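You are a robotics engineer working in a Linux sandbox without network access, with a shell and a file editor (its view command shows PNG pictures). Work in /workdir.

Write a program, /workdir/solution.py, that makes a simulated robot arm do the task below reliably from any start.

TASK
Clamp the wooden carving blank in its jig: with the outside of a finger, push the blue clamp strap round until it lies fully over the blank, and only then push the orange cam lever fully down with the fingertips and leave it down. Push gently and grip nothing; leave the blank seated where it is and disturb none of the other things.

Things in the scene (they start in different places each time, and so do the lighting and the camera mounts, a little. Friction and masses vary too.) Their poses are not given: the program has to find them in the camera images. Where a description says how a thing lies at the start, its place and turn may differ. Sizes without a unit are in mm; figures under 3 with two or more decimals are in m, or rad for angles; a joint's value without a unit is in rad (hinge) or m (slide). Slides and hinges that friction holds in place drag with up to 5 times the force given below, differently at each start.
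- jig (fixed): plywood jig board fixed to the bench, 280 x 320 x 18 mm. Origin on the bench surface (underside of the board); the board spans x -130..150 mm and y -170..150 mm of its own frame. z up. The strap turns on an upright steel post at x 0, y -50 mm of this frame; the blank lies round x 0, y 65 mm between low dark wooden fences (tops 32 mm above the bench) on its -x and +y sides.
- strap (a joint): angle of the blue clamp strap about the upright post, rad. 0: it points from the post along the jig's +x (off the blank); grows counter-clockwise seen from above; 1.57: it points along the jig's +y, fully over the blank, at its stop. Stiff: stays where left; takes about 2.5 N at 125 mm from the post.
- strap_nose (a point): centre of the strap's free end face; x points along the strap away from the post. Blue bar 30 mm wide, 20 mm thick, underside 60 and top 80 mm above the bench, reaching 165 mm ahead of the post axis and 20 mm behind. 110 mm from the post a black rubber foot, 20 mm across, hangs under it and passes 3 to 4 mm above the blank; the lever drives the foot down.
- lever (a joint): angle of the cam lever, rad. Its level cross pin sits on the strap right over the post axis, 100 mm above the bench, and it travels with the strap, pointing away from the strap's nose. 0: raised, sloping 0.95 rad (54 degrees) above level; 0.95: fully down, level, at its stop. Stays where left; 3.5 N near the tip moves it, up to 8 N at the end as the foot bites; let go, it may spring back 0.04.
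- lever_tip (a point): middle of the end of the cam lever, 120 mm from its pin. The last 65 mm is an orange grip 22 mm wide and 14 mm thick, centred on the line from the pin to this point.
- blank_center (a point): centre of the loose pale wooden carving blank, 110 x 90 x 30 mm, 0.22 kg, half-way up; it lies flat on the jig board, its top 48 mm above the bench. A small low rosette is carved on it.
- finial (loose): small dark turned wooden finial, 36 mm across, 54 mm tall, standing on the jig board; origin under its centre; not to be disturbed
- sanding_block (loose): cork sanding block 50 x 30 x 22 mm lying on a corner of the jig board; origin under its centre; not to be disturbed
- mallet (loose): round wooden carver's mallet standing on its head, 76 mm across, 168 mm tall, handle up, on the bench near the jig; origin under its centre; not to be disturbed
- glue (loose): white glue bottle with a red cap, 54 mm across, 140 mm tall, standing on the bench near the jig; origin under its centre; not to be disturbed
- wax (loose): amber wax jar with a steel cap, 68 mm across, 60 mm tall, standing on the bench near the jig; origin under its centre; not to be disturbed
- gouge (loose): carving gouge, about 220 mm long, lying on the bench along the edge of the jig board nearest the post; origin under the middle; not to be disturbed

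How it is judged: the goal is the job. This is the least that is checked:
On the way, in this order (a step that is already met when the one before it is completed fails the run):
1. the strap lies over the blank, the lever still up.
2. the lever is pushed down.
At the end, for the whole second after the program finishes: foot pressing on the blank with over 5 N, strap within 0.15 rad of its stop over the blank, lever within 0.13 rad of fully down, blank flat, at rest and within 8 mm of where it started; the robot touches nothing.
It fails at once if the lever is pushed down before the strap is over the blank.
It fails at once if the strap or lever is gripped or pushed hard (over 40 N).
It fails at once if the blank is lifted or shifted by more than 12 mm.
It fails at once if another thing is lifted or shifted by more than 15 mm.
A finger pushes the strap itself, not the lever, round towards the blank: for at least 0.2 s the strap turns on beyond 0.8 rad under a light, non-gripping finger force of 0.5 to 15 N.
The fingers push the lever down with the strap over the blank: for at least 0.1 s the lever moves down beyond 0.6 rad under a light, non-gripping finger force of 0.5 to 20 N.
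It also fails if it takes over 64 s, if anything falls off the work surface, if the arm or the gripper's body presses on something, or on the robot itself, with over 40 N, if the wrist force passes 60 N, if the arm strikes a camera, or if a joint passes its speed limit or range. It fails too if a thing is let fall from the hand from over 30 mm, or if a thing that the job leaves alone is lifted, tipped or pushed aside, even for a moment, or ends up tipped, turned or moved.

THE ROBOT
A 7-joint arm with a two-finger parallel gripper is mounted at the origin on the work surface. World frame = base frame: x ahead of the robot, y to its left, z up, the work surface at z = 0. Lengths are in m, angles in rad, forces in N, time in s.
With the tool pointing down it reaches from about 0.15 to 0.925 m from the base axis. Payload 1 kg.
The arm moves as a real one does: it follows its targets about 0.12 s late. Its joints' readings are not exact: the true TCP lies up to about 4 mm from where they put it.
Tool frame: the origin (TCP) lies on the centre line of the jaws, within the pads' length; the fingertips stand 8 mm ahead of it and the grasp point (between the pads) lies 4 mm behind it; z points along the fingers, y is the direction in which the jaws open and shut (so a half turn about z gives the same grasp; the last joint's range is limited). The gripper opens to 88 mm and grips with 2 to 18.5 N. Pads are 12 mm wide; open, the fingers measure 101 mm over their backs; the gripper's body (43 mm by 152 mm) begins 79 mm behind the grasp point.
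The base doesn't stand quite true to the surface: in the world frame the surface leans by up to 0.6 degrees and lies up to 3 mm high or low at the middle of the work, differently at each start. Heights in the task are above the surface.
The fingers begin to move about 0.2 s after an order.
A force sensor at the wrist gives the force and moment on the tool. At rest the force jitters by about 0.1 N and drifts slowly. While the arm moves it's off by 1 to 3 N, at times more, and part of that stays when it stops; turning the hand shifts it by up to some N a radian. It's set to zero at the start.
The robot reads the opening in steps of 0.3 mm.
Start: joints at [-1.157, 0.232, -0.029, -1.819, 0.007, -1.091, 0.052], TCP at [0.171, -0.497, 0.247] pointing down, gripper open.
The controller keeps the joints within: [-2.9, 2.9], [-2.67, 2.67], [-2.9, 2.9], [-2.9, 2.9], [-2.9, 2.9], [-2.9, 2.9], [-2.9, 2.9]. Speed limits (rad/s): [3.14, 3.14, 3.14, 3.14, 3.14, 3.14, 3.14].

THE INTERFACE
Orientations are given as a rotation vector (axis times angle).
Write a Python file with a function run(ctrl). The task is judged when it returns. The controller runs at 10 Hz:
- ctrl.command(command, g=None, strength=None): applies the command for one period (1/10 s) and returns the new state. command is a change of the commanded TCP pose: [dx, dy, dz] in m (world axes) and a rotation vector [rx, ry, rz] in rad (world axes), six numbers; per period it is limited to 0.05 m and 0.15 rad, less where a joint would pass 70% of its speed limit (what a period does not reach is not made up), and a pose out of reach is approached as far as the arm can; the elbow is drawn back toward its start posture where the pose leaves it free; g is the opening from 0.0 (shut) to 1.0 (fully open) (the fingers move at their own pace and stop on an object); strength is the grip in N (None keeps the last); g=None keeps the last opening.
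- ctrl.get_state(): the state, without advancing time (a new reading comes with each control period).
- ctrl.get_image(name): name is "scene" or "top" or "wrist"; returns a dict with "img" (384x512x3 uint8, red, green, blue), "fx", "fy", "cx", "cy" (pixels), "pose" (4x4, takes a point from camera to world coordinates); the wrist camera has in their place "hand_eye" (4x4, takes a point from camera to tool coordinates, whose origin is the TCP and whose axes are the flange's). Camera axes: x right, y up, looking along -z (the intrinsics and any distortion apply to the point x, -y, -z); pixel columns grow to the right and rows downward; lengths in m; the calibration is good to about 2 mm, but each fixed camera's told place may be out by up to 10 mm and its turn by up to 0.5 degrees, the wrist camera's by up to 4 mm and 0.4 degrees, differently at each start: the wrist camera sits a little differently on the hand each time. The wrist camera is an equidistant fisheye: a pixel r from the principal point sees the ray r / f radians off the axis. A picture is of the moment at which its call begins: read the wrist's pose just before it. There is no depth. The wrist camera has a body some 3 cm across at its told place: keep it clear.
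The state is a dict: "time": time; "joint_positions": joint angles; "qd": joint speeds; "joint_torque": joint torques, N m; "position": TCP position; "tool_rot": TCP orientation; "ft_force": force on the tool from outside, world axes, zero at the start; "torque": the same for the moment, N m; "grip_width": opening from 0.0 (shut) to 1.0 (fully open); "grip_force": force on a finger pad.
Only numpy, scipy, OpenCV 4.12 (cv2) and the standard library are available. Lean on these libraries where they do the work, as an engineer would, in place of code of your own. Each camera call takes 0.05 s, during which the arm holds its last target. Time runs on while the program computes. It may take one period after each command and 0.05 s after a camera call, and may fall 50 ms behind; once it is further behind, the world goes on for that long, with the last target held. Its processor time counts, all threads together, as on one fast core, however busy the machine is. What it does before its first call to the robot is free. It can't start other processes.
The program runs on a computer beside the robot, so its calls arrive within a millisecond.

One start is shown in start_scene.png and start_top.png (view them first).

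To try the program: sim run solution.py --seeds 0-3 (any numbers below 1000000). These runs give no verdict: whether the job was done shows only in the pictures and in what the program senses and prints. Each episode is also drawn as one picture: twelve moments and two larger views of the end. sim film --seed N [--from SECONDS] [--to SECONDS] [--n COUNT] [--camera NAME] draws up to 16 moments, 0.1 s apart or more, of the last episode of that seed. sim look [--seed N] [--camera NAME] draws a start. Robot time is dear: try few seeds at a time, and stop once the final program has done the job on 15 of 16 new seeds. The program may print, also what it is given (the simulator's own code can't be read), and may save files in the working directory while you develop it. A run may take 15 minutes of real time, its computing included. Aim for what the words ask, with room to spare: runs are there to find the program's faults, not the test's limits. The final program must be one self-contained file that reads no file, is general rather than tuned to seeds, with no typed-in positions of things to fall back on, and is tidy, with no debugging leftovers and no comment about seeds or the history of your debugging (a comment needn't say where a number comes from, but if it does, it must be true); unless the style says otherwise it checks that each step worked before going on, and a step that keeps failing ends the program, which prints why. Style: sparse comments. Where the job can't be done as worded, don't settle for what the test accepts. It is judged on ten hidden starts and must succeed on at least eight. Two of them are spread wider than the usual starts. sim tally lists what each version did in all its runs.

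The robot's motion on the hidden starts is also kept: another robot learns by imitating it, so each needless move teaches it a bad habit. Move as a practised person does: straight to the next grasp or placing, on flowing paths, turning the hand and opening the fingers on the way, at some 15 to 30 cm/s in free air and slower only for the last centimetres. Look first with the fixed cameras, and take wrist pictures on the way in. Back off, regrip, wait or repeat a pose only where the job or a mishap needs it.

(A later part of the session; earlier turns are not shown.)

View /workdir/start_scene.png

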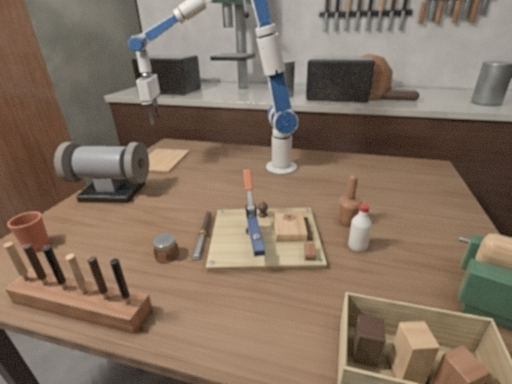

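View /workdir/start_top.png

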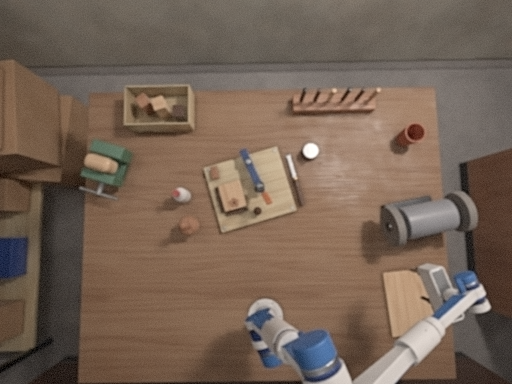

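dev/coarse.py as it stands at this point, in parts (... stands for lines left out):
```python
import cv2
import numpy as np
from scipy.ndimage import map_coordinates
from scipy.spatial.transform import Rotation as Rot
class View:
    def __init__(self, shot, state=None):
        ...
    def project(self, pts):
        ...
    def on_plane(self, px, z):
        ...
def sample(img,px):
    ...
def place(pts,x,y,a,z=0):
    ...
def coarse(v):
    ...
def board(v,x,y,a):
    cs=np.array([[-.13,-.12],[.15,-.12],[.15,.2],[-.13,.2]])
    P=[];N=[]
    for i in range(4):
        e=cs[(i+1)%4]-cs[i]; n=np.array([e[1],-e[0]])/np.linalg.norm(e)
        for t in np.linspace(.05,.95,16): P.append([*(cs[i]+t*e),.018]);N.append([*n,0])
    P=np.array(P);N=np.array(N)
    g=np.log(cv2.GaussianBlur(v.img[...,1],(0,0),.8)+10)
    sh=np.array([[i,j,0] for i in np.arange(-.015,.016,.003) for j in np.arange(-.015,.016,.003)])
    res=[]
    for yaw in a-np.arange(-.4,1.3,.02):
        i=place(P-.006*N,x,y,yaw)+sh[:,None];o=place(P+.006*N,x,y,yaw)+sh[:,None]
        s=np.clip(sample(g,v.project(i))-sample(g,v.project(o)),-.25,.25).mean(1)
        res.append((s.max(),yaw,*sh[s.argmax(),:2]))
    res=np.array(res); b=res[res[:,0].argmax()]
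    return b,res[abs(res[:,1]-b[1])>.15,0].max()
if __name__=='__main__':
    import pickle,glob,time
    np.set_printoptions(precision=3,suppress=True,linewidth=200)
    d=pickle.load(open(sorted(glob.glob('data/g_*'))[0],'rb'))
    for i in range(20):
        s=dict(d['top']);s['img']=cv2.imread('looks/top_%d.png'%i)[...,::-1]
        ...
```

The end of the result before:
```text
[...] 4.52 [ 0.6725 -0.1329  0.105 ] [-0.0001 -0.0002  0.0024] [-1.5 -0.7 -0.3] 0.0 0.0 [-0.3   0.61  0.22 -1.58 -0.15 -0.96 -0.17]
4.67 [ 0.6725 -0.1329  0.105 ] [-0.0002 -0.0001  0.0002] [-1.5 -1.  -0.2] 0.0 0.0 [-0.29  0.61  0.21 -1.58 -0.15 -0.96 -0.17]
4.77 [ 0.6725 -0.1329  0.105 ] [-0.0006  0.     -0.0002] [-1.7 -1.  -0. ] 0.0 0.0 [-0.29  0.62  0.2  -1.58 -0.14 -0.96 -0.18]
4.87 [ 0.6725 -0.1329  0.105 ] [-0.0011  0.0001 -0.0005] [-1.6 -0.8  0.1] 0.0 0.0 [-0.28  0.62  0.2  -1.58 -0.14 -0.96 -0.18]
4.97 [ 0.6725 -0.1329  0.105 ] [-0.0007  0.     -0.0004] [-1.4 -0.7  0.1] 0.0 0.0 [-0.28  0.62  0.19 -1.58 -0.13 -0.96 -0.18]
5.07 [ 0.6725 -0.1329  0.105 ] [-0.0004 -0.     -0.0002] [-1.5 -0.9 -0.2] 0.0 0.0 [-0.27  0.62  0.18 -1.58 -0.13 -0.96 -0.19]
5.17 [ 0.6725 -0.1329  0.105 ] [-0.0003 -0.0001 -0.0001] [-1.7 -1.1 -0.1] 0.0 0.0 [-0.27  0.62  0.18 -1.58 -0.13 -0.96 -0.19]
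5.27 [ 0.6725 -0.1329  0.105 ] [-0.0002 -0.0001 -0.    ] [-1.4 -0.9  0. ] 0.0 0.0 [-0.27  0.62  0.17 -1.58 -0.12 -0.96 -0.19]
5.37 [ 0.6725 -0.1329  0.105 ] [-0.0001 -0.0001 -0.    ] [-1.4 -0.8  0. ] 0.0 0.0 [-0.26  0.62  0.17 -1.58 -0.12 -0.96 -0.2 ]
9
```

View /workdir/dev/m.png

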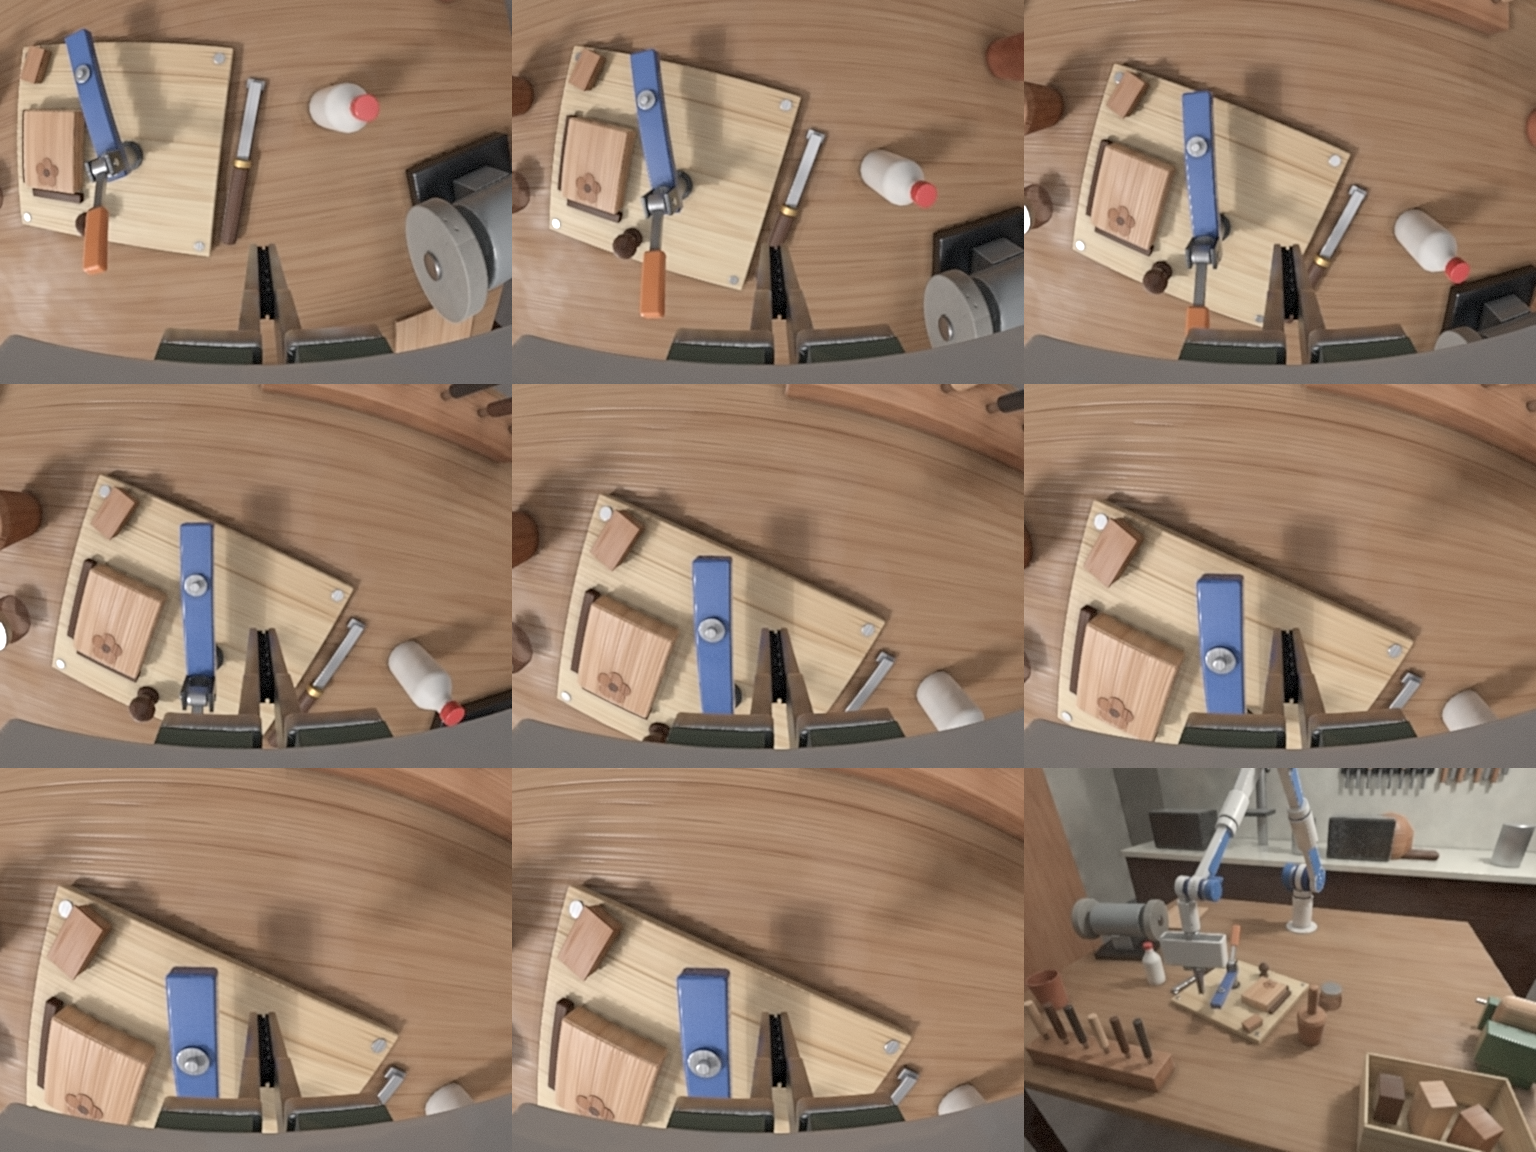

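```bash
cd /workdir; cat > solution.py <<'E'
"""Swing the clamp strap over the blank with the back of a finger, then press the cam lever down.

The jig frame used here is the task's, moved to the foot of the post. The strap frame turns with the strap.
"""
import itertools

import cv2
import numpy as np
from scipy.interpolate import BSpline
from scipy.ndimage import gaussian_filter1d
from scipy.optimize import least_squares
from scipy.spatial.transform import Rotation

DT = 0.1
TRIES = 3

BOARD = np.array([[-0.13, -0.12, 0.018], [0.15, -0.12, 0.018], [0.15, 0.20, 0.018], [-0.13, 0.20, 0.018]])
STRAP_LO, STRAP_HI = np.array([-0.02, -0.015, 0.06]), np.array([0.165, 0.015, 0.08])
GRIP_LO, GRIP_HI = np.array([-0.12, -0.011, -0.007]), np.array([-0.055, 0.011, 0.007])
PIN = np.array([0.0, 0.0, 0.10])
STRAP_STOP = 1.57
LEVER_STOP = 0.95

TIP_AHEAD = 0.008
TIP_HALF_WIDTH = 0.006
FINGER_BACK = 0.009
PUSH_RADIUS = 0.14
PUSH_HEIGHT = 0.063 + TIP_AHEAD
PRESS_RADIUS = 0.109
CRUISE_HEIGHT = 0.26
MAX_WRIST_TURN = 2.6

FREE_SPEED = 0.28
PUSH_SPEED = 0.13
TOUCH_SPEED = 0.04
CREEP_SPEED = 0.015
ACCELERATION = 0.5
FORCE_LIMIT = 32.0


class Failure(Exception):
    pass


def turn(points, angle):
    """Turn points about z; angle may be one per point."""
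    x, y, z = np.moveaxis(np.asarray(points, float), -1, 0)
    c, s = np.cos(angle), np.sin(angle)
    return np.stack(np.broadcast_arrays(c * x - s * y, s * x + c * y, z), axis=-1)


def on_lever(points, lever):
    """Strap-frame places of points given about the pin for the level lever."""
    slope = LEVER_STOP - np.asarray(lever, float)
    return Rotation.from_rotvec(slope[..., None] * [0, 1, 0]).apply(points) + PIN


def blueness(rgb):
    return (rgb[..., 2] - rgb[..., 0]) / (rgb[..., 2] + rgb[..., 0] + 16)


def orangeness(rgb):
    return 2 * (rgb[..., 0] - rgb[..., 1]) / (rgb[..., 0] + rgb[..., 1] + 16)


def paleness(rgb):
    return np.log(rgb[..., 1] + 10)


class Picture:
    def __init__(self, shot):
        self.rgb = cv2.GaussianBlur(shot["img"].astype(np.float32), (0, 0), 0.7)
        self.focal = np.array([shot["fx"], shot["fy"]])
        self.centre = np.array([shot["cx"], shot["cy"]])
        self.fisheye = "hand_eye" in shot
        mount = np.asarray(shot["hand_eye" if self.fisheye else "pose"])
        self.axes, self.eye = mount[:3, :3] * [1, -1, -1], mount[:3, 3]

    def project(self, points):
        """Pixels of points in the frame the camera is mounted in: the world's or the tool's."""
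        p = (points - self.eye) @ self.axes
        if not self.fisheye:
            return p[..., :2] / p[..., 2:] * self.focal + self.centre
        r = np.linalg.norm(p[..., :2], axis=-1, keepdims=True) + 1e-12
        return p[..., :2] / r * np.arctan2(r, p[..., 2:]) * self.focal + self.centre

    def colours(self, pixels):
        pixels = pixels.astype(np.float32)
        return cv2.remap(self.rgb, pixels, None, cv2.INTER_LINEAR, borderMode=cv2.BORDER_REPLICATE)

    def colours_at(self, points):
        return self.colours(self.project(points))

    def in_view(self, pixels):
        """Which pixels of a wrist picture are inside it and clear of the shut fingers."""
        inside = np.all((pixels > 6) & (pixels < np.array(self.rgb.shape[1::-1]) - 6), axis=-1)
        across, down = np.moveaxis(pixels - self.project(np.array([TIP_HALF_WIDTH, 0, TIP_AHEAD])), -1, 0)
        return inside & (down < 70) & ((down < -15) | (np.abs(across) > 38))


def board_outline(per_side):
    """Points round the board's top face, and the outward normals there."""
    sides = np.roll(BOARD, -1, axis=0) - BOARD
    points = BOARD[:, None] + np.linspace(0.06, 0.94, per_side)[:, None] * sides[:, None]
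    normals = np.cross(sides, [0, 0, 1]) / np.linalg.norm(sides, axis=1, keepdims=True)
    return points.reshape(-1, 3), np.repeat(normals, per_side, axis=0)


def box_outline(lo, hi, eye, spacing):
    """Points on a box's silhouette seen from eye, with the edges' directions and outward diagonals."""
    points, along, outward = [], [], []
    middle, half = (lo + hi) / 2, (hi - lo) / 2
    for axis, signs in itertools.product(range(3), itertools.product((-1, 1), repeat=2)):
        corner = np.insert(signs, axis, 0)
        if np.sum(corner * (eye - middle) > half) != 1:
            continue
        count = max(3, int(2 * half[axis] / spacing))
        for t in np.linspace(-1, 1, count + 2)[1:-1]:
            points.append(middle + half * (corner + t * np.eye(3)[axis]))
            along.append(np.eye(3)[axis])
            outward.append(corner)
    return np.array(points), np.array(along), np.array(outward)


def strap_candidates(top):
    """Likeliest (post, heading) pairs for a blue bar with an orange grip behind it."""
    x, y = np.mgrid[0:0.95:0.006, -0.8:0.8:0.006]
    grid = np.stack([x, y, np.zeros_like(x)], axis=-1)
    blue = blueness(top.colours_at(grid + [0, 0, STRAP_HI[2]]))
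    blue = np.where(np.hypot(x, y) > 0.2, blue - np.median(blue), 0).ravel()
    bluest = np.argsort(-blue)[:900]
    spots = grid.reshape(-1, 3)[bluest[blue[bluest] > 0.12]]
    if not len(spots):
        return []
    bar = [[s, 0, 0.08] for s in (0.03, 0.05, 0.07, 0.09, 0.13, 0.15, 0.158)]
    rim = [[s, side, 0.08] for s in (0.04, 0.09, 0.14) for side in (-0.03, 0.03)] + [[0.18, 0, 0.08]] * 2
    grip = on_lever([[-s, 0, 0] for s in (0.075, 0.09, 0.105)], 0.0)
    model = np.vstack([bar, rim, grip])
    found = []
    for heading in np.arange(-np.pi, np.pi, 0.08):
        posts = spots - turn([0.07, 0, 0], heading)
        rgb = np.split(top.colours_at(posts[:, None] + turn(model, heading)), [len(bar), -len(grip)], axis=1)
        score = blueness(rgb[0]).mean(1) - blueness(rgb[1]).mean(1) + orangeness(rgb[2]).mean(1)
        found += zip(score, posts, itertools.repeat(heading))
    scores, posts, headings = map(np.array, zip(*found))
    best = []
    while len(best) < 4 and np.isfinite(scores.max()):
        i = scores.argmax()
        best.append((posts[i], headings[i]))
        alike = (np.linalg.norm(posts - posts[i], axis=1) < 0.08) & (np.cos(headings - headings[i]) > 0.5)
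        scores[alike] = -np.inf
    return best


def match_board(top, post, heading):
    """Contrast, post and yaw of the best board outline round a strap."""
    points, normals = board_outline(10)
    steps = np.arange(-0.012, 0.013, 0.004)
    posts = post + [[dx, dy, 0] for dx in steps for dy in steps]
    best = []
    for yaw in heading - np.arange(-0.3, 1.3, 0.03):
        inner, outer = (paleness(top.colours_at(posts[:, None] + turn(points + d * normals, yaw)))
                        for d in (-0.006, 0.006))
        contrast = np.clip(inner - outer, -0.2, 0.2).mean(1)
        best.append((contrast.max(), posts[contrast.argmax()], yaw))
    return max(best, key=lambda match: match[0])


def find_jig(ctrl):
    for _ in range(TRIES):
        top = Picture(ctrl.get_image("top"))
        for post, heading in strap_candidates(top):
            contrast, post, yaw = match_board(top, post, heading)
            if contrast > 0.11:
                return Jig(post, yaw, heading - yaw)
    raise Failure("the jig was not found in the top picture")


class Jig:
    """Pose of jig and strap, fitted to the edges in all wrist pictures so far.

    Unknowns: post (3), jig rotation (3), shift (3) and turn (3) of the camera on the hand,
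    and one strap angle for each place the strap has rested in.
    """

    SPREAD = [0.02, 0.02, 0.004, 0.006, 0.006, 0.1] + [0.002] * 3 + [0.004] * 3
    EDGE_NOISE = 2.0

    def __init__(self, post, yaw, strap):
        self.prior = np.r_[post, 0, 0, yaw, np.zeros(6)]
        self.fit = np.r_[self.prior, strap]
        self.edges = []
        self.strap_seen = False

    @property
    def strap(self):
        return self.fit[-1]

    @property
    def yaw(self):
        return self.fit[5]

    @staticmethod
    def frame(fit):
        return Rotation.from_euler("xyz", fit[3:6]).as_matrix(), fit[:3]

    def to_world(self, points):
        axes, origin = self.frame(self.fit)
        return points @ axes.T + origin

    def from_world(self, points):
        axes, origin = self.frame(self.fit)
        return (points - origin) @ axes

    def _pixels(self, fit, picture, points, tool_axes, tcp):
        axes, origin = self.frame(fit)
        in_tool = np.einsum("...i,...ij->...j", points @ axes.T + origin - tcp, tool_axes)
        askew = Rotation.from_rotvec(fit[9:12]).as_matrix()
        return picture.project((in_tool - picture.eye - fit[6:9]) @ askew + picture.eye)

    def _measure(self, picture, tool_axes, tcp, reach):
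        """Look across the predicted outlines, up to reach pixels, for the real ones."""
        eye = turn(self.from_world(tcp + tool_axes @ picture.eye), -self.strap)
        board, normals = board_outline(10)
        strap = box_outline(STRAP_LO, STRAP_HI, eye, 0.009)
        strap = [part[strap[0][:, 0] > 0.03] for part in strap]
        raised = Rotation.from_rotvec([0, LEVER_STOP, 0])
        grip = [raised.apply(part) for part in box_outline(GRIP_LO, GRIP_HI, raised.inv().apply(eye - PIN), 0.009)]
        rest = len(self.fit) - len(self.prior)
        outlines = [(board, np.cross(normals, [0, 0, 1]), normals, 0, paleness),
                    (*strap, rest, blueness),
                    (grip[0] + PIN, *grip[1:], rest, orangeness)]
        offsets = np.arange(-reach, reach + 0.1, 0.5)
        found = []
        for points, along, outward, rest, feature in outlines:
            at, ahead, out = (self._pixels(self.fit, picture, turn(p, self.strap if rest else 0), tool_axes, tcp)
                              for p in (points, points + 0.001 * along, points + 0.001 * outward))
            normal = (ahead - at)[:, ::-1] * [1, -1]
            normal *= (np.sign(np.sum(normal * (out - at), axis=1)) / np.linalg.norm(normal, axis=1))[:, None]
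            profile = feature(picture.colours(at[:, None] + offsets[:, None] * normal[:, None]))
            drop = -2 * gaussian_filter1d(profile, 1.5, axis=1, order=1, mode="nearest")
            edge = at + offsets[drop.argmax(1), None] * normal
            good = (drop.max(1) > 0.03) & picture.in_view(at) & picture.in_view(edge)
            columns = [points, np.full(len(at), rest), edge, normal,
                       np.tile(tool_axes, (len(at), 1, 1)), np.tile(tcp, (len(at), 1))]
            found.append([column[good] for column in columns])
        return found

    def _misses(self, fit, picture, points, rest, edge, normal, tool_axes, tcp):
        angles = np.r_[0, fit[len(self.prior):]][rest]
        return np.sum((self._pixels(fit, picture, turn(points, angles), tool_axes, tcp) - edge) * normal, axis=1)

    def _solve(self, picture, edges, tolerance):
        data = [np.concatenate(column) for column in zip(*edges)]
        start = self.fit

        def residuals(fit):
            miss = self._misses(fit, picture, *data) / tolerance
            robust = np.sign(miss) * np.sqrt(np.log1p(miss ** 2)) * tolerance / self.EDGE_NOISE
            n = len(self.prior)
            return np.r_[robust, (fit[:n] - self.prior) / self.SPREAD, (fit[n:] - start[n:]) / 0.2]

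        self.fit = least_squares(residuals, start, x_scale="jac", max_nfev=5, ftol=1e-3).x

    def _sweep_for_strap(self, picture, tool_axes, tcp):
        angles = np.arange(-0.2, STRAP_STOP + 0.2, 0.02)
        across = [[s, side, 0.08] for s in (0.07, 0.09, 0.13, 0.15) for side in (-0.011, 0, 0.011)]
        pixels = self._pixels(self.fit, picture, turn(across, angles[:, None]), tool_axes, tcp)
        self.fit[-1] = angles[blueness(picture.colours(pixels)).mean(1).argmax()]

    def strap_moved(self, angle):
        self.fit = np.r_[self.fit, angle]
        self.strap_seen = False

    def look(self, ctrl):
        """Add a wrist picture to the fit, unless the strap's outline fails to match it."""
        state = ctrl.get_state()
        picture = Picture(ctrl.get_image("wrist"))
        hand = Rotation.from_rotvec(state["tool_rot"]).as_matrix(), np.array(state["position"])
        before = self.fit.copy()
        if self.edges and not self.strap_seen:
            self._sweep_for_strap(picture, *hand)
        for reach in (7, 4) if self.edges else (26, 12, 4):
            found = self._measure(picture, *hand, reach)
            self._solve(picture, self.edges + found, reach / 4)
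        if np.sum(np.abs(self._misses(self.fit, picture, *found[1])) < 2) >= 10:
            self.edges += found
            self.strap_seen = True
        else:
            self.fit = before


class Arm:
    """Streams poses (x, y, z, yaw) with the tool pointing down and the fingers shut."""

    def __init__(self, ctrl):
        self.ctrl = ctrl
        self.state = ctrl.get_state()
        self.attitude = Rotation.from_rotvec(self.state["tool_rot"])
        ahead = self.attitude.apply([1, 0, 0])
        self.pose = np.r_[self.state["position"], np.arctan2(ahead[1], ahead[0])]
        self.speed = 0.0

    @property
    def force(self):
        return np.array(self.state["ft_force"])

    def step(self, pose):
        attitude = Rotation.from_euler("xz", [np.pi, pose[3]])
        change = np.r_[pose[:3] - self.pose[:3], (attitude * self.attitude.inv()).as_rotvec()]
        self.state = self.ctrl.command(change, g=0.0, strength=8.0)
        self.pose, self.attitude = pose, attitude

    def _schedule(self, path, top_speed, end_speed):
        """Path parameters, one per period, within the limits on speed and acceleration."""
        u = np.linspace(0, 1, 200)
        moves = np.diff(path(u), axis=0) * [1, 1, 1, 0.1]
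        ds = np.linalg.norm(moves, axis=1) + 1e-9
        bend = np.linalg.norm(np.diff(moves / ds[:, None], axis=0), axis=1) / ds[1:] + 1e-9
        turning = ds[1:] / (np.abs(moves[1:, 3]) / 0.1 + 1e-9)
        limit = np.minimum.reduce([np.sqrt(ACCELERATION / bend), 1.2 * turning, np.full(len(bend), top_speed)])
        limit = np.r_[self.speed, limit, end_speed]
        s = np.r_[0, np.cumsum(ds)]
        speed = np.sqrt(np.min(limit ** 2 + 2 * ACCELERATION * np.abs(s[:, None] - s), axis=1))
        t = np.r_[0, np.cumsum(2 * ds / (speed[1:] + speed[:-1]))]
        return np.interp(np.linspace(0, t[-1], int(np.ceil(t[-1] / DT)) + 1)[1:], t, u)

    def follow(self, path, top_speed, end_speed=0.0):
        """Move along path, yielding the periods left after each one. Changes to the path are eased in."""
        u_all = self._schedule(path, top_speed, end_speed)
        last = 0.0
        for i, u in enumerate(u_all):
            was, now = path(np.array([last, u]))
            self.step(now + 0.6 * (self.pose - was))
            self.speed, last = 0.0, u
            yield len(u_all) - i - 1
        self.speed = end_speed


def curve(corners):
    """Path that rounds off the polyline which corners() returns."""
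    def path(u):
        points = np.array(corners())
        knots = np.r_[0, 0, np.linspace(0, 1, len(points) - 1), 1, 1]
        return BSpline(knots, points, 2)(u)
    return path


def hand_pose(jig, points, strap):
    """Hand poses at strap-frame points, the jaws across the strap as far as the wrist can turn."""
    tcp = jig.to_world(turn(points, strap))
    yaw = np.minimum(jig.yaw + strap, np.arctan2(tcp[..., 1], tcp[..., 0]) + MAX_WRIST_TURN)
    return np.concatenate([tcp, yaw[..., None]], axis=-1)


def beside_strap(jig, strap, gap=0.0, height=PUSH_HEIGHT):
    return hand_pose(jig, [PUSH_RADIUS, STRAP_LO[1] - FINGER_BACK - gap, height], strap)


def over_lever(jig, lever):
    """Hand poses that put the fingertips' leading edge on the grip."""
    edge = on_lever([-PRESS_RADIUS, 0, GRIP_HI[2]], lever)
    return hand_pose(jig, edge + [TIP_HALF_WIDTH, 0, TIP_AHEAD], jig.strap)


def run(ctrl):
    arm = Arm(ctrl)
    jig = find_jig(ctrl)
    start = arm.pose

    def corners():
        above = beside_strap(jig, jig.strap, 0.03, CRUISE_HEIGHT)
        lead = above + (start - above) * 0.2 / np.linalg.norm((start - above)[:2])
        return [start, np.r_[lead[:2], CRUISE_HEIGHT, lead[3]], above,
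                beside_strap(jig, jig.strap, 0.025), beside_strap(jig, jig.strap, 0.006)]

    wait = 0
    for left in arm.follow(curve(corners), FREE_SPEED, TOUCH_SPEED):
        wait -= 1
        if wait <= 0 and left > 4 and np.linalg.norm(jig.from_world(arm.pose[:3])[:2] - turn([.1, 0, 0], jig.strap)[:2]) < 0.2:
            jig.look(ctrl)
            wait = 3
            print(jig.fit.round(4))
    a0 = jig.strap - 0.006 / PUSH_RADIUS
    a1 = STRAP_STOP - 0.1
    for _ in arm.follow(lambda u: beside_strap(jig, a0 + u * 0.08), TOUCH_SPEED, TOUCH_SPEED):
        pass
    for _ in arm.follow(lambda u: beside_strap(jig, a0 + 0.08 + u * (a1 - a0 - 0.08)), PUSH_SPEED, CREEP_SPEED):
        if np.linalg.norm(arm.force) > 25:
            return
    fs = []
    for _ in arm.follow(lambda u: beside_strap(jig, a1 + u * 0.2), CREEP_SPEED, CREEP_SPEED):
        fs.append(-arm.force @ turn([0, 1, 0], arm.pose[3]))
        if fs[-1] > np.median(fs[:4]) + 4:
            break
    jig.strap_moved(STRAP_STOP)
    start = arm.pose

    def corners():
        return [start, beside_strap(jig, STRAP_STOP, 0.012, 0.08), hand_pose(jig, [0.13, -0.03, 0.2], STRAP_STOP),
                over_lever(jig, -0.4), over_lever(jig, -0.06)]

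    wait = 0
    for left in arm.follow(curve(corners), FREE_SPEED, TOUCH_SPEED):
        wait -= 1
        if wait <= 0 and left > 3 and arm.state["position"][2] > 0.11:
            jig.look(ctrl)
            wait = 3
            print(jig.fit.round(4))
    if not jig.strap_seen or jig.strap < 1.5:
        return
    for _ in arm.follow(lambda u: over_lever(jig, -0.06 + u * 0.1), TOUCH_SPEED, TOUCH_SPEED):
        pass
    for _ in arm.follow(lambda u: over_lever(jig, 0.04 + u * 0.79), 0.08, CREEP_SPEED):
        if np.linalg.norm(arm.force) > 28:
            break
    fs = []
    for _ in arm.follow(lambda u: over_lever(jig, 0.83 + u * 0.22), CREEP_SPEED, CREEP_SPEED):
        fs.append(arm.force[2])
        if fs[-1] > min(28, np.median(fs[:4]) + 10):
            break
    start = arm.pose
    for _ in arm.follow(lambda u: start + u[:, None] * [0, 0, 0.06, 0], 0.2):
        pass
E
cat > dev/replay.py <<'E'
import sys,pickle,glob,time;sys.path.insert(0,'/workdir')
from solution import *
np.set_printoptions(precision=4,suppress=True,linewidth=200)
class C:
    def __init__(s,st,im): s.st,s.im=st,im
    def get_state(s): return s.st
    def get_image(s,n): return s.im
def draw(j,st,im):
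    pic=Picture(im);hand=Rotation.from_rotvec(st['tool_rot']).as_matrix(),st['position']
    o=cv2.resize(im['img'][...,::-1],None,fx=2,fy=2,interpolation=cv2.INTER_CUBIC)
    P=lambda p:tuple(np.round(p*2+.5).astype(int))
    for f in j._measure(pic,*hand,4):
        m=j._misses(j.fit,pic,*f)
        for e,n,mi in zip(f[2],f[3],m): cv2.circle(o,P(e+n*mi),2,(0,255,0) if abs(mi)<1.5 else (0,0,255),-1)
    ask=Rotation.from_rotvec(j.fit[9:12]).as_matrix()
    for p in ([.006,.0065,.008],[.006,-.0065,.008],[.006,0,-.01]):
        cv2.circle(o,P(pic.project((p-pic.eye-j.fit[6:9])@ask+pic.eye)),2,(255,255,0),-1)
        cv2.circle(o,P(pic.project(np.array(p))),2,(255,0,255),-1)
    return o
if __name__=='__main__':
    d=pickle.load(open(sorted(glob.glob('data/e_*'))[-1],'rb'))
    for i in range(20):
        s=dict(d['top']);s['img']=cv2.imread('looks/top_%d.png'%i)[...,::-1]
        t=time.time();j=find_jig(C(None,s));t=time.time()-t;p=Picture(s)
        print(i,j.fit[[0,1,5,12]],round(t,2),np.array([match_board(p,*c)[0] for c in strap_candidates(p)]))
    j=find_jig(C(None,d['top']));print(j.fit);p0=j.fit.copy()
    for st,im in d['shots']:
        t=time.time();j.look(C(st,im));print(j.fit,round(time.time()-t,3),len(j.edges))
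    o=[draw(j,*d['shots'][i]) for i in (0,2,4,7)]
    cv2.imwrite('dev/m.png',np.vstack([np.hstack(o[:2]),np.hstack(o[2:])]))
    rng=np.random.default_rng(0)
    for k in range(12):
        q=Jig(j.fit[:3]*[1,1,0]+np.r_[rng.uniform(-.022,.022,2),0],j.yaw+rng.uniform(-.04,.04),j.strap+rng.uniform(-.08,.08));e=(q.fit-j.fit)[:2]
        for st,im in d['shots'][:4]: q.look(C(st,im))
        print(e,(q.fit-j.fit)[[0,1,2,5,12]],len(q.edges))
E
python3 dev/replay.py
```

View /workdir/dev/m.png

```text
0 [ 0.5287 -0.1097 -0.2816  0.42  ] 0.65 [0.195  0.0298 0.0472 0.0657]
1 [ 0.505   0.0421 -0.1016  0.48  ] 0.43 [0.1959 0.0333 0.0249 0.0533]
2 [ 0.569  -0.0839  0.0484  0.33  ] 0.48 [0.1916 0.0466 0.0387 0.0378]
3 [ 0.547  -0.0559 -0.1016  0.48  ] 0.45 [0.1874 0.0385 0.0428 0.0651]
4 [ 0.5084 -0.0759 -0.5916  0.33  ] 0.44 [0.1899 0.0355 0.0606 0.0508]
5 [ 0.5241  0.0999 -0.2116  0.27  ] 0.44 [0.1971 0.0313 0.0428 0.0539]
6 [ 0.4791 -0.1726 -0.1816  0.48  ] 0.44 [0.1904 0.0238 0.0362 0.0274]
7 [ 0.5444  0.0581 -0.4116  0.15  ] 0.42 [0.1921 0.0474 0.0514 0.0546]
8 [0.509  0.1241 0.1084 0.27  ] 0.33 [0.1916 0.0304 0.0404 0.0444]
9 [ 0.5346 -0.0405  0.4584  0.48  ] 0.35 [0.1891 0.0306 0.0282 0.0742]
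10 [ 0.5027 -0.1037 -0.1916  0.33  ] 0.39 [0.1954 0.0325 0.0402 0.0611]
11 [0.4599 0.0361 0.0884 0.45  ] 0.46 [0.1963 0.0365 0.061  0.0568]
12 [ 0.5061  0.0999 -0.1216  0.18  ] 0.43 [0.1874 0.0298 0.0645 0.056 ]
13 [ 0.5404  0.0601 -0.3516  0.09  ] 0.42 [0.1862 0.0348 0.0666 0.0295]
14 [ 0.4982 -0.1292  0.2684  0.51  ] 0.43 [0.1928 0.0515 0.0671 0.0673]
15 [ 0.5247 -0.0217 -0.0116  0.15  ] 0.42 [0.1684 0.0423 0.0711 0.0232]
16 [ 0.4671 -0.1746 -0.1216  0.42  ] 0.42 [0.1879 0.036  0.0574 0.035 ]
17 [ 0.5587 -0.0657 -0.0416  0.18  ] 0.39 [0.1861 0.024  0.0212 0.0372]
18 [ 0.5271 -0.0346 -0.1816  0.48  ] 0.32 [0.1911 0.0328 0.0678 0.0605]
19 [ 0.4772  0.0586 -0.5416  0.36  ] 0.38 [0.1934 0.0381 0.0487 0.0363]
[ 0.5287 -0.1097  0.      0.      0.     -0.2816  0.      0.      0.      0.      0.      0.      0.42  ]
[ 0.5212 -0.1117  0.0041  0.0065 -0.0039 -0.2976  0.0001 -0.      0.001  -0.0032 -0.0018  0.      0.4415] 0.128 3
[ 0.5198 -0.1109  0.0044  0.0068 -0.0057 -0.2972 -0.0005 -0.0001  0.0011 -0.0028 -0.0032 -0.0007  0.4364] 0.086 6
[ 0.5199 -0.1106  0.0045  0.0075 -0.0051 -0.2973 -0.0006 -0.0003  0.0011 -0.0027 -0.003  -0.0006  0.4357] 0.087 9
[ 0.5202 -0.1104  0.0036  0.0092 -0.0019 -0.2978 -0.0007 -0.0005  0.0009 -0.0038 -0.0025 -0.0003  0.435 ] 0.087 12
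[ 0.5203 -0.1104  0.0028  0.0106  0.0004 -0.2978 -0.0007 -0.0006  0.0007 -0.0047 -0.0023 -0.0003  0.433 ] 0.085 15
[ 0.5203 -0.1104  0.0028  0.0106  0.0004 -0.2978 -0.0007 -0.0006  0.0007 -0.0047 -0.0023 -0.0003  0.433 ] 0.104 15
[ 0.5203 -0.1104  0.0028  0.0106  0.0004 -0.2978 -0.0007 -0.0006  0.0007 -0.0047 -0.0023 -0.0003  0.433 ] 0.092 15
[ 0.5203 -0.1104  0.0028  0.0106  0.0004 -0.2978 -0.0007 -0.0006  0.0007 -0.0047 -0.0023 -0.0003  0.433 ] 0.079 15
[ 0.006  -0.0101] [-0.     -0.      0.0007 -0.0001  0.0021] 12
[0.0138 0.0182] [0.0002 0.0001 0.0005 0.001  0.0018] 12
[0.0019 0.0191] [ 0.      0.0001  0.0007 -0.0001  0.002 ] 12
[ 0.0157 -0.0205] [ 0.     -0.0001  0.0007  0.0002  0.0024] 12
[0.016  0.0018] [ 0.0002 -0.      0.0005  0.0007  0.0013] 12
[-0.0208 -0.0165] [-0.0003 -0.0002  0.0007  0.0004  0.0017] 12
[ 0.0051 -0.0051] [-0.0001 -0.0001  0.0007  0.0001  0.0023] 12
[0.0082 0.0066] [-0.0001  0.0001  0.0007 -0.0004  0.0031] 12
[-0.0161  0.0097] [-0.0001 -0.0001  0.0006  0.0006  0.0018] 12
[-0.0006  0.0171] [-0.0001  0.      0.0007  0.0001  0.0018] 12
[ 0.0031 -0.0078] [-0.0002 -0.0001  0.0006 -0.      0.0022] 12
[-0.0048  0.0172] [-0.0002  0.      0.0008 -0.0004  0.002 ] 12
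```

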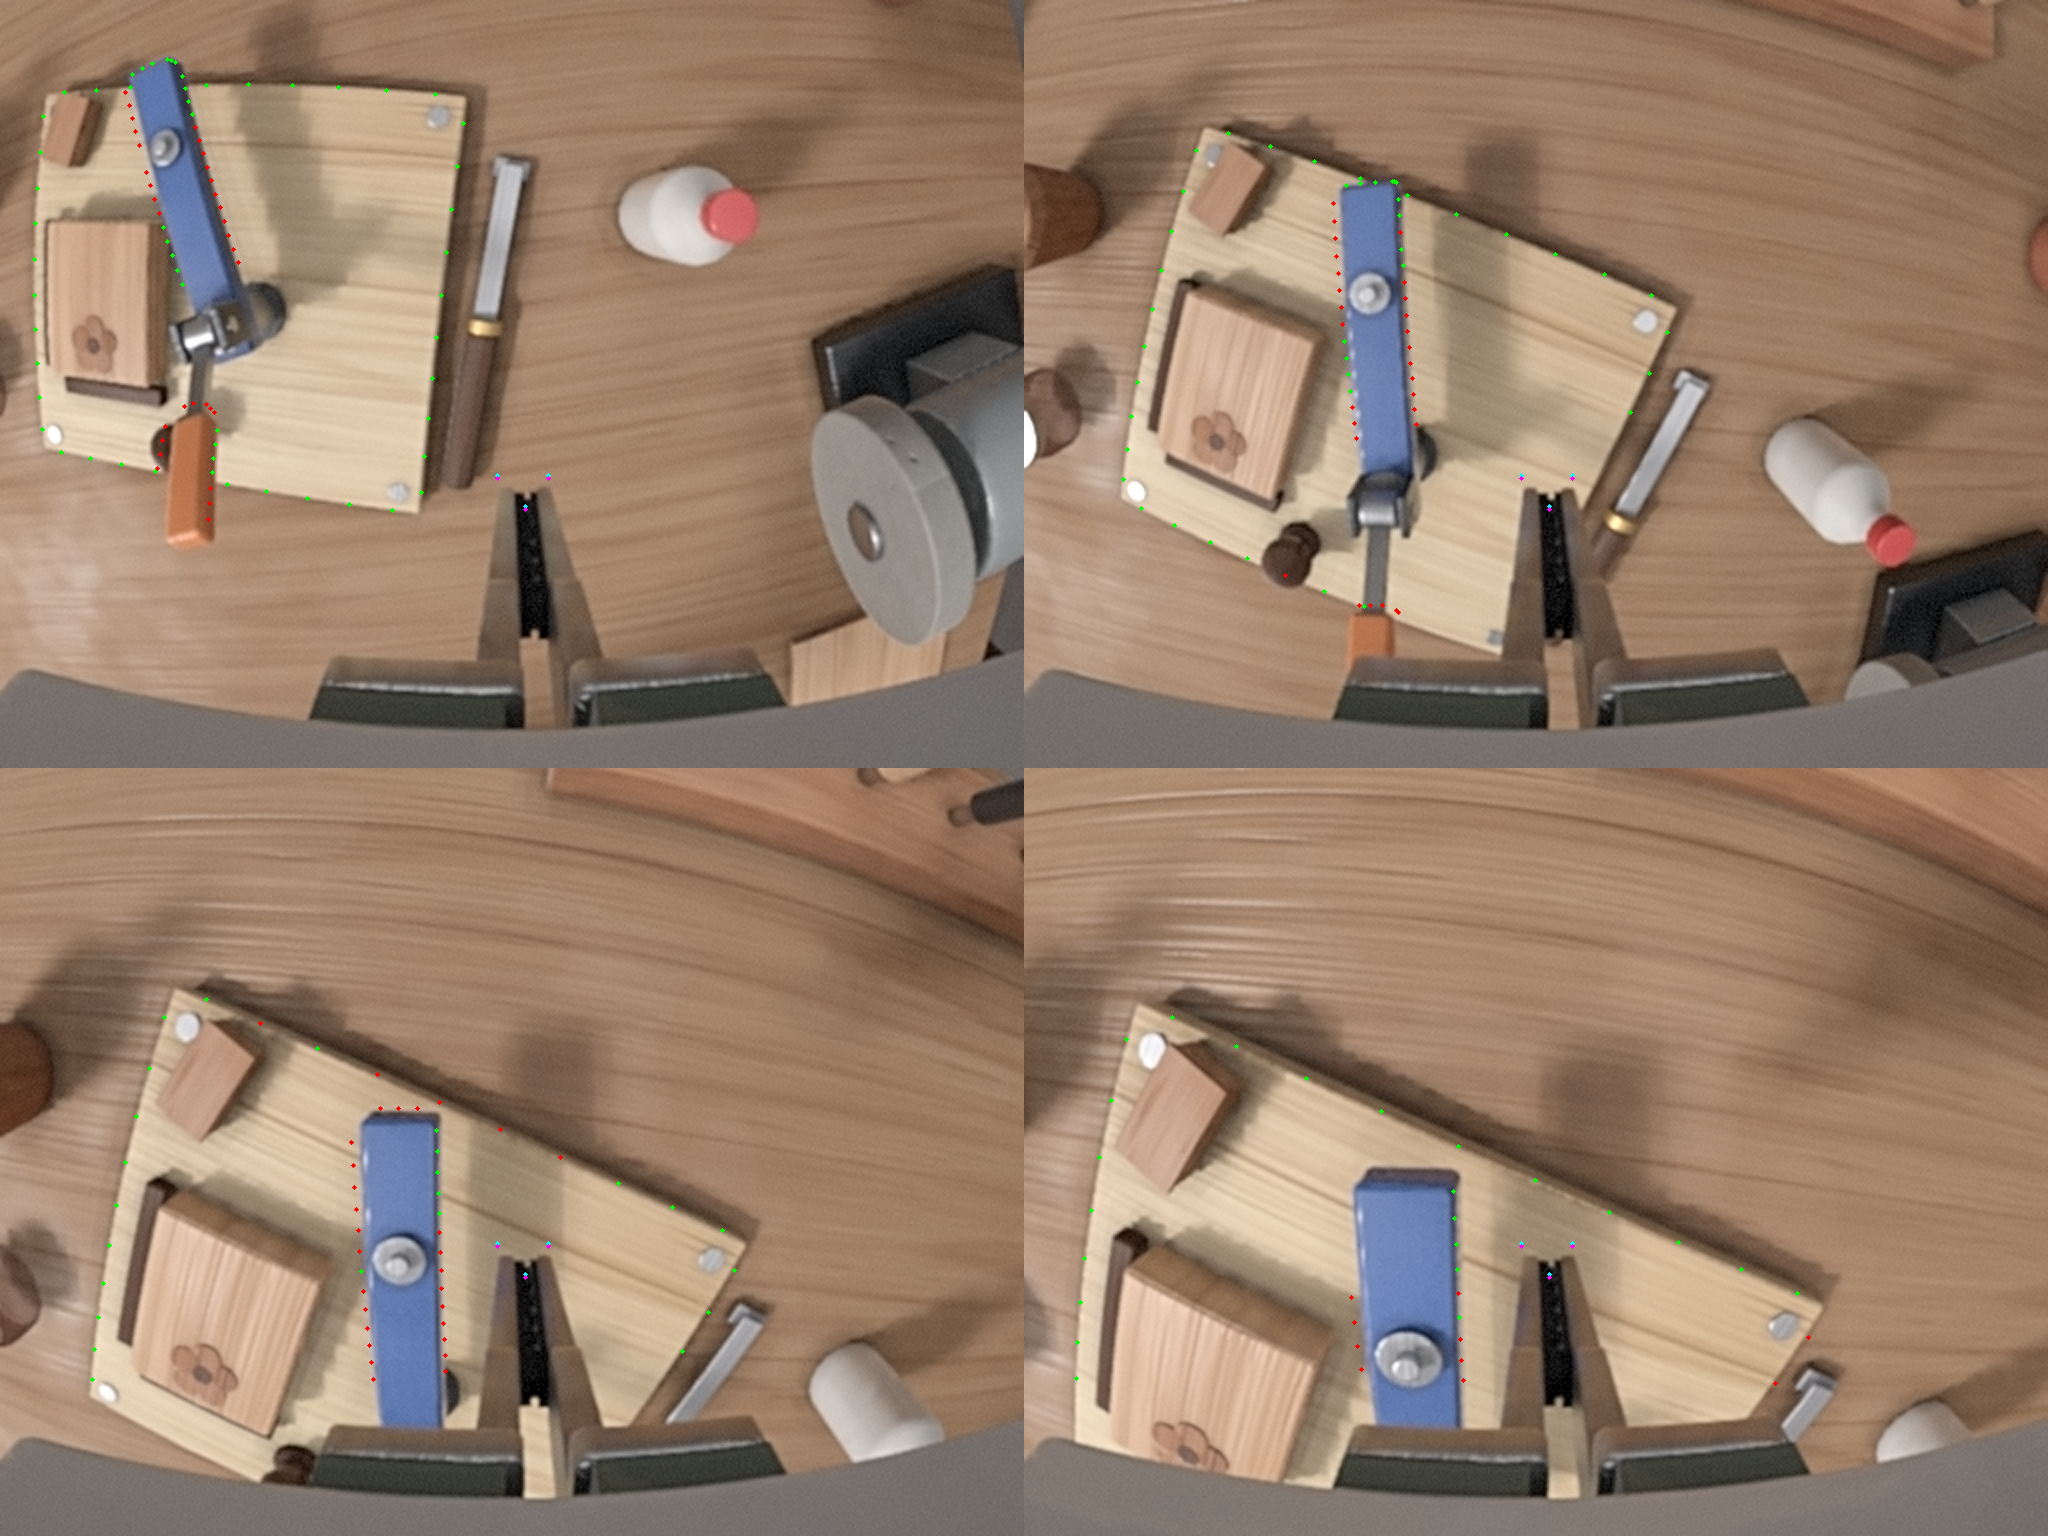

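```bash
cd /workdir; python3 - <<'E'
s=open('solution.py').read()
s=s.replace('''        outlines = [(board, np.cross(normals, [0, 0, 1]), normals, 0, paleness),
                    (*strap, rest, blueness),
                    (grip[0] + PIN, *grip[1:], rest, orangeness)]
''','''        outlines = [(board, np.cross(normals, [0, 0, 1]), normals, 0, paleness, paleness),
                    (*strap, rest, lambda rgb: rgb[..., 0] / -150, blueness),
                    (grip[0] + PIN, *grip[1:], rest, lambda rgb: rgb[..., 1:].sum(-1) / -200, orangeness)]
''')
s=s.replace("rest, feature in outlines","rest, shade, tint in outlines")
s=s.replace('''            profile = feature(picture.colours(at[:, None] + offsets[:, None] * normal[:, None]))
            drop = -2 * gaussian_filter1d(profile, 1.5, axis=1, order=1, mode="nearest")
''','''            inner, rgb, outer = (picture.colours(at[:, None] + (offsets[:, None] + d) * normal[:, None])
                                 for d in (-3, 0, 3))
            drop = -2 * gaussian_filter1d(shade(rgb), 1.5, axis=1, order=1, mode="nearest")
            drop *= tint(inner) - tint(outer) > 0.08
''')
s=s.replace("drop.max(1) > 0.03","drop.max(1) > 0.025")
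open('solution.py','w').write(s)
E
sed -i 's/for i in range(20)/for i in range(0)/' dev/replay.py; python3 dev/replay.py
```

View /workdir/dev/m.png

```text
[ 0.5287 -0.1097  0.      0.      0.     -0.2816  0.      0.      0.      0.      0.      0.      0.42  ]
[ 0.5215 -0.1113  0.0038  0.0059 -0.003  -0.2966  0.0001 -0.      0.0009 -0.003  -0.0013  0.      0.4243] 0.144 3
[ 0.5205 -0.1111  0.0041  0.0076 -0.0042 -0.2957 -0.0003 -0.      0.001  -0.0033 -0.0025 -0.0005  0.4221] 0.097 6
[ 0.5204 -0.1107  0.0039  0.008  -0.0028 -0.2959 -0.0005 -0.0002  0.001  -0.0032 -0.0023 -0.0007  0.4217] 0.09 9
[ 0.5204 -0.1107  0.0034  0.0098 -0.0012 -0.2966 -0.0006 -0.0004  0.0008 -0.0042 -0.0024 -0.0005  0.4229] 0.095 12
[ 0.5203 -0.1109  0.0028  0.011  -0.0001 -0.2973 -0.0005 -0.0004  0.0007 -0.0053 -0.0028 -0.0002  0.4223] 0.104 15
[ 0.52   -0.111   0.0026  0.0115  0.0004 -0.2974 -0.0004 -0.0003  0.0006 -0.0058 -0.0037 -0.0003  0.4218] 0.091 18
[ 0.52   -0.111   0.0026  0.0115  0.0004 -0.2974 -0.0004 -0.0003  0.0006 -0.0058 -0.0037 -0.0003  0.4218] 0.082 18
[ 0.52   -0.111   0.0026  0.0115  0.0004 -0.2974 -0.0004 -0.0003  0.0006 -0.0058 -0.0037 -0.0003  0.4218] 0.072 18
[ 0.006  -0.0101] [0.0003 0.0002 0.0008 0.     0.0019] 12
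[0.0138 0.0182] [0.0003 0.0005 0.0007 0.0005 0.0016] 12
[0.0019 0.0191] [0.0001 0.0007 0.0009 0.0001 0.0019] 12
[ 0.0157 -0.0205] [0.0005 0.0001 0.0007 0.0006 0.001 ] 12
[0.016  0.0018] [0.0005 0.0003 0.0007 0.0008 0.0018] 12
[-0.0208 -0.0165] [-0.0001  0.0002  0.0008  0.0003  0.0015] 12
[ 0.0051 -0.0051] [0.0003 0.0003 0.0008 0.0008 0.0019] 12
[0.0082 0.0066] [0.0004 0.0004 0.0008 0.0007 0.0017] 12
[-0.0161  0.0097] [0.0001 0.0005 0.0009 0.0004 0.0014] 12
[-0.0006  0.0171] [0.0002 0.0006 0.0009 0.0001 0.0015] 12
[ 0.0031 -0.0078] [0.0004 0.0002 0.0008 0.0007 0.0015] 12
[-0.0048  0.0172] [0.     0.0006 0.0008 0.     0.0018] 12
```

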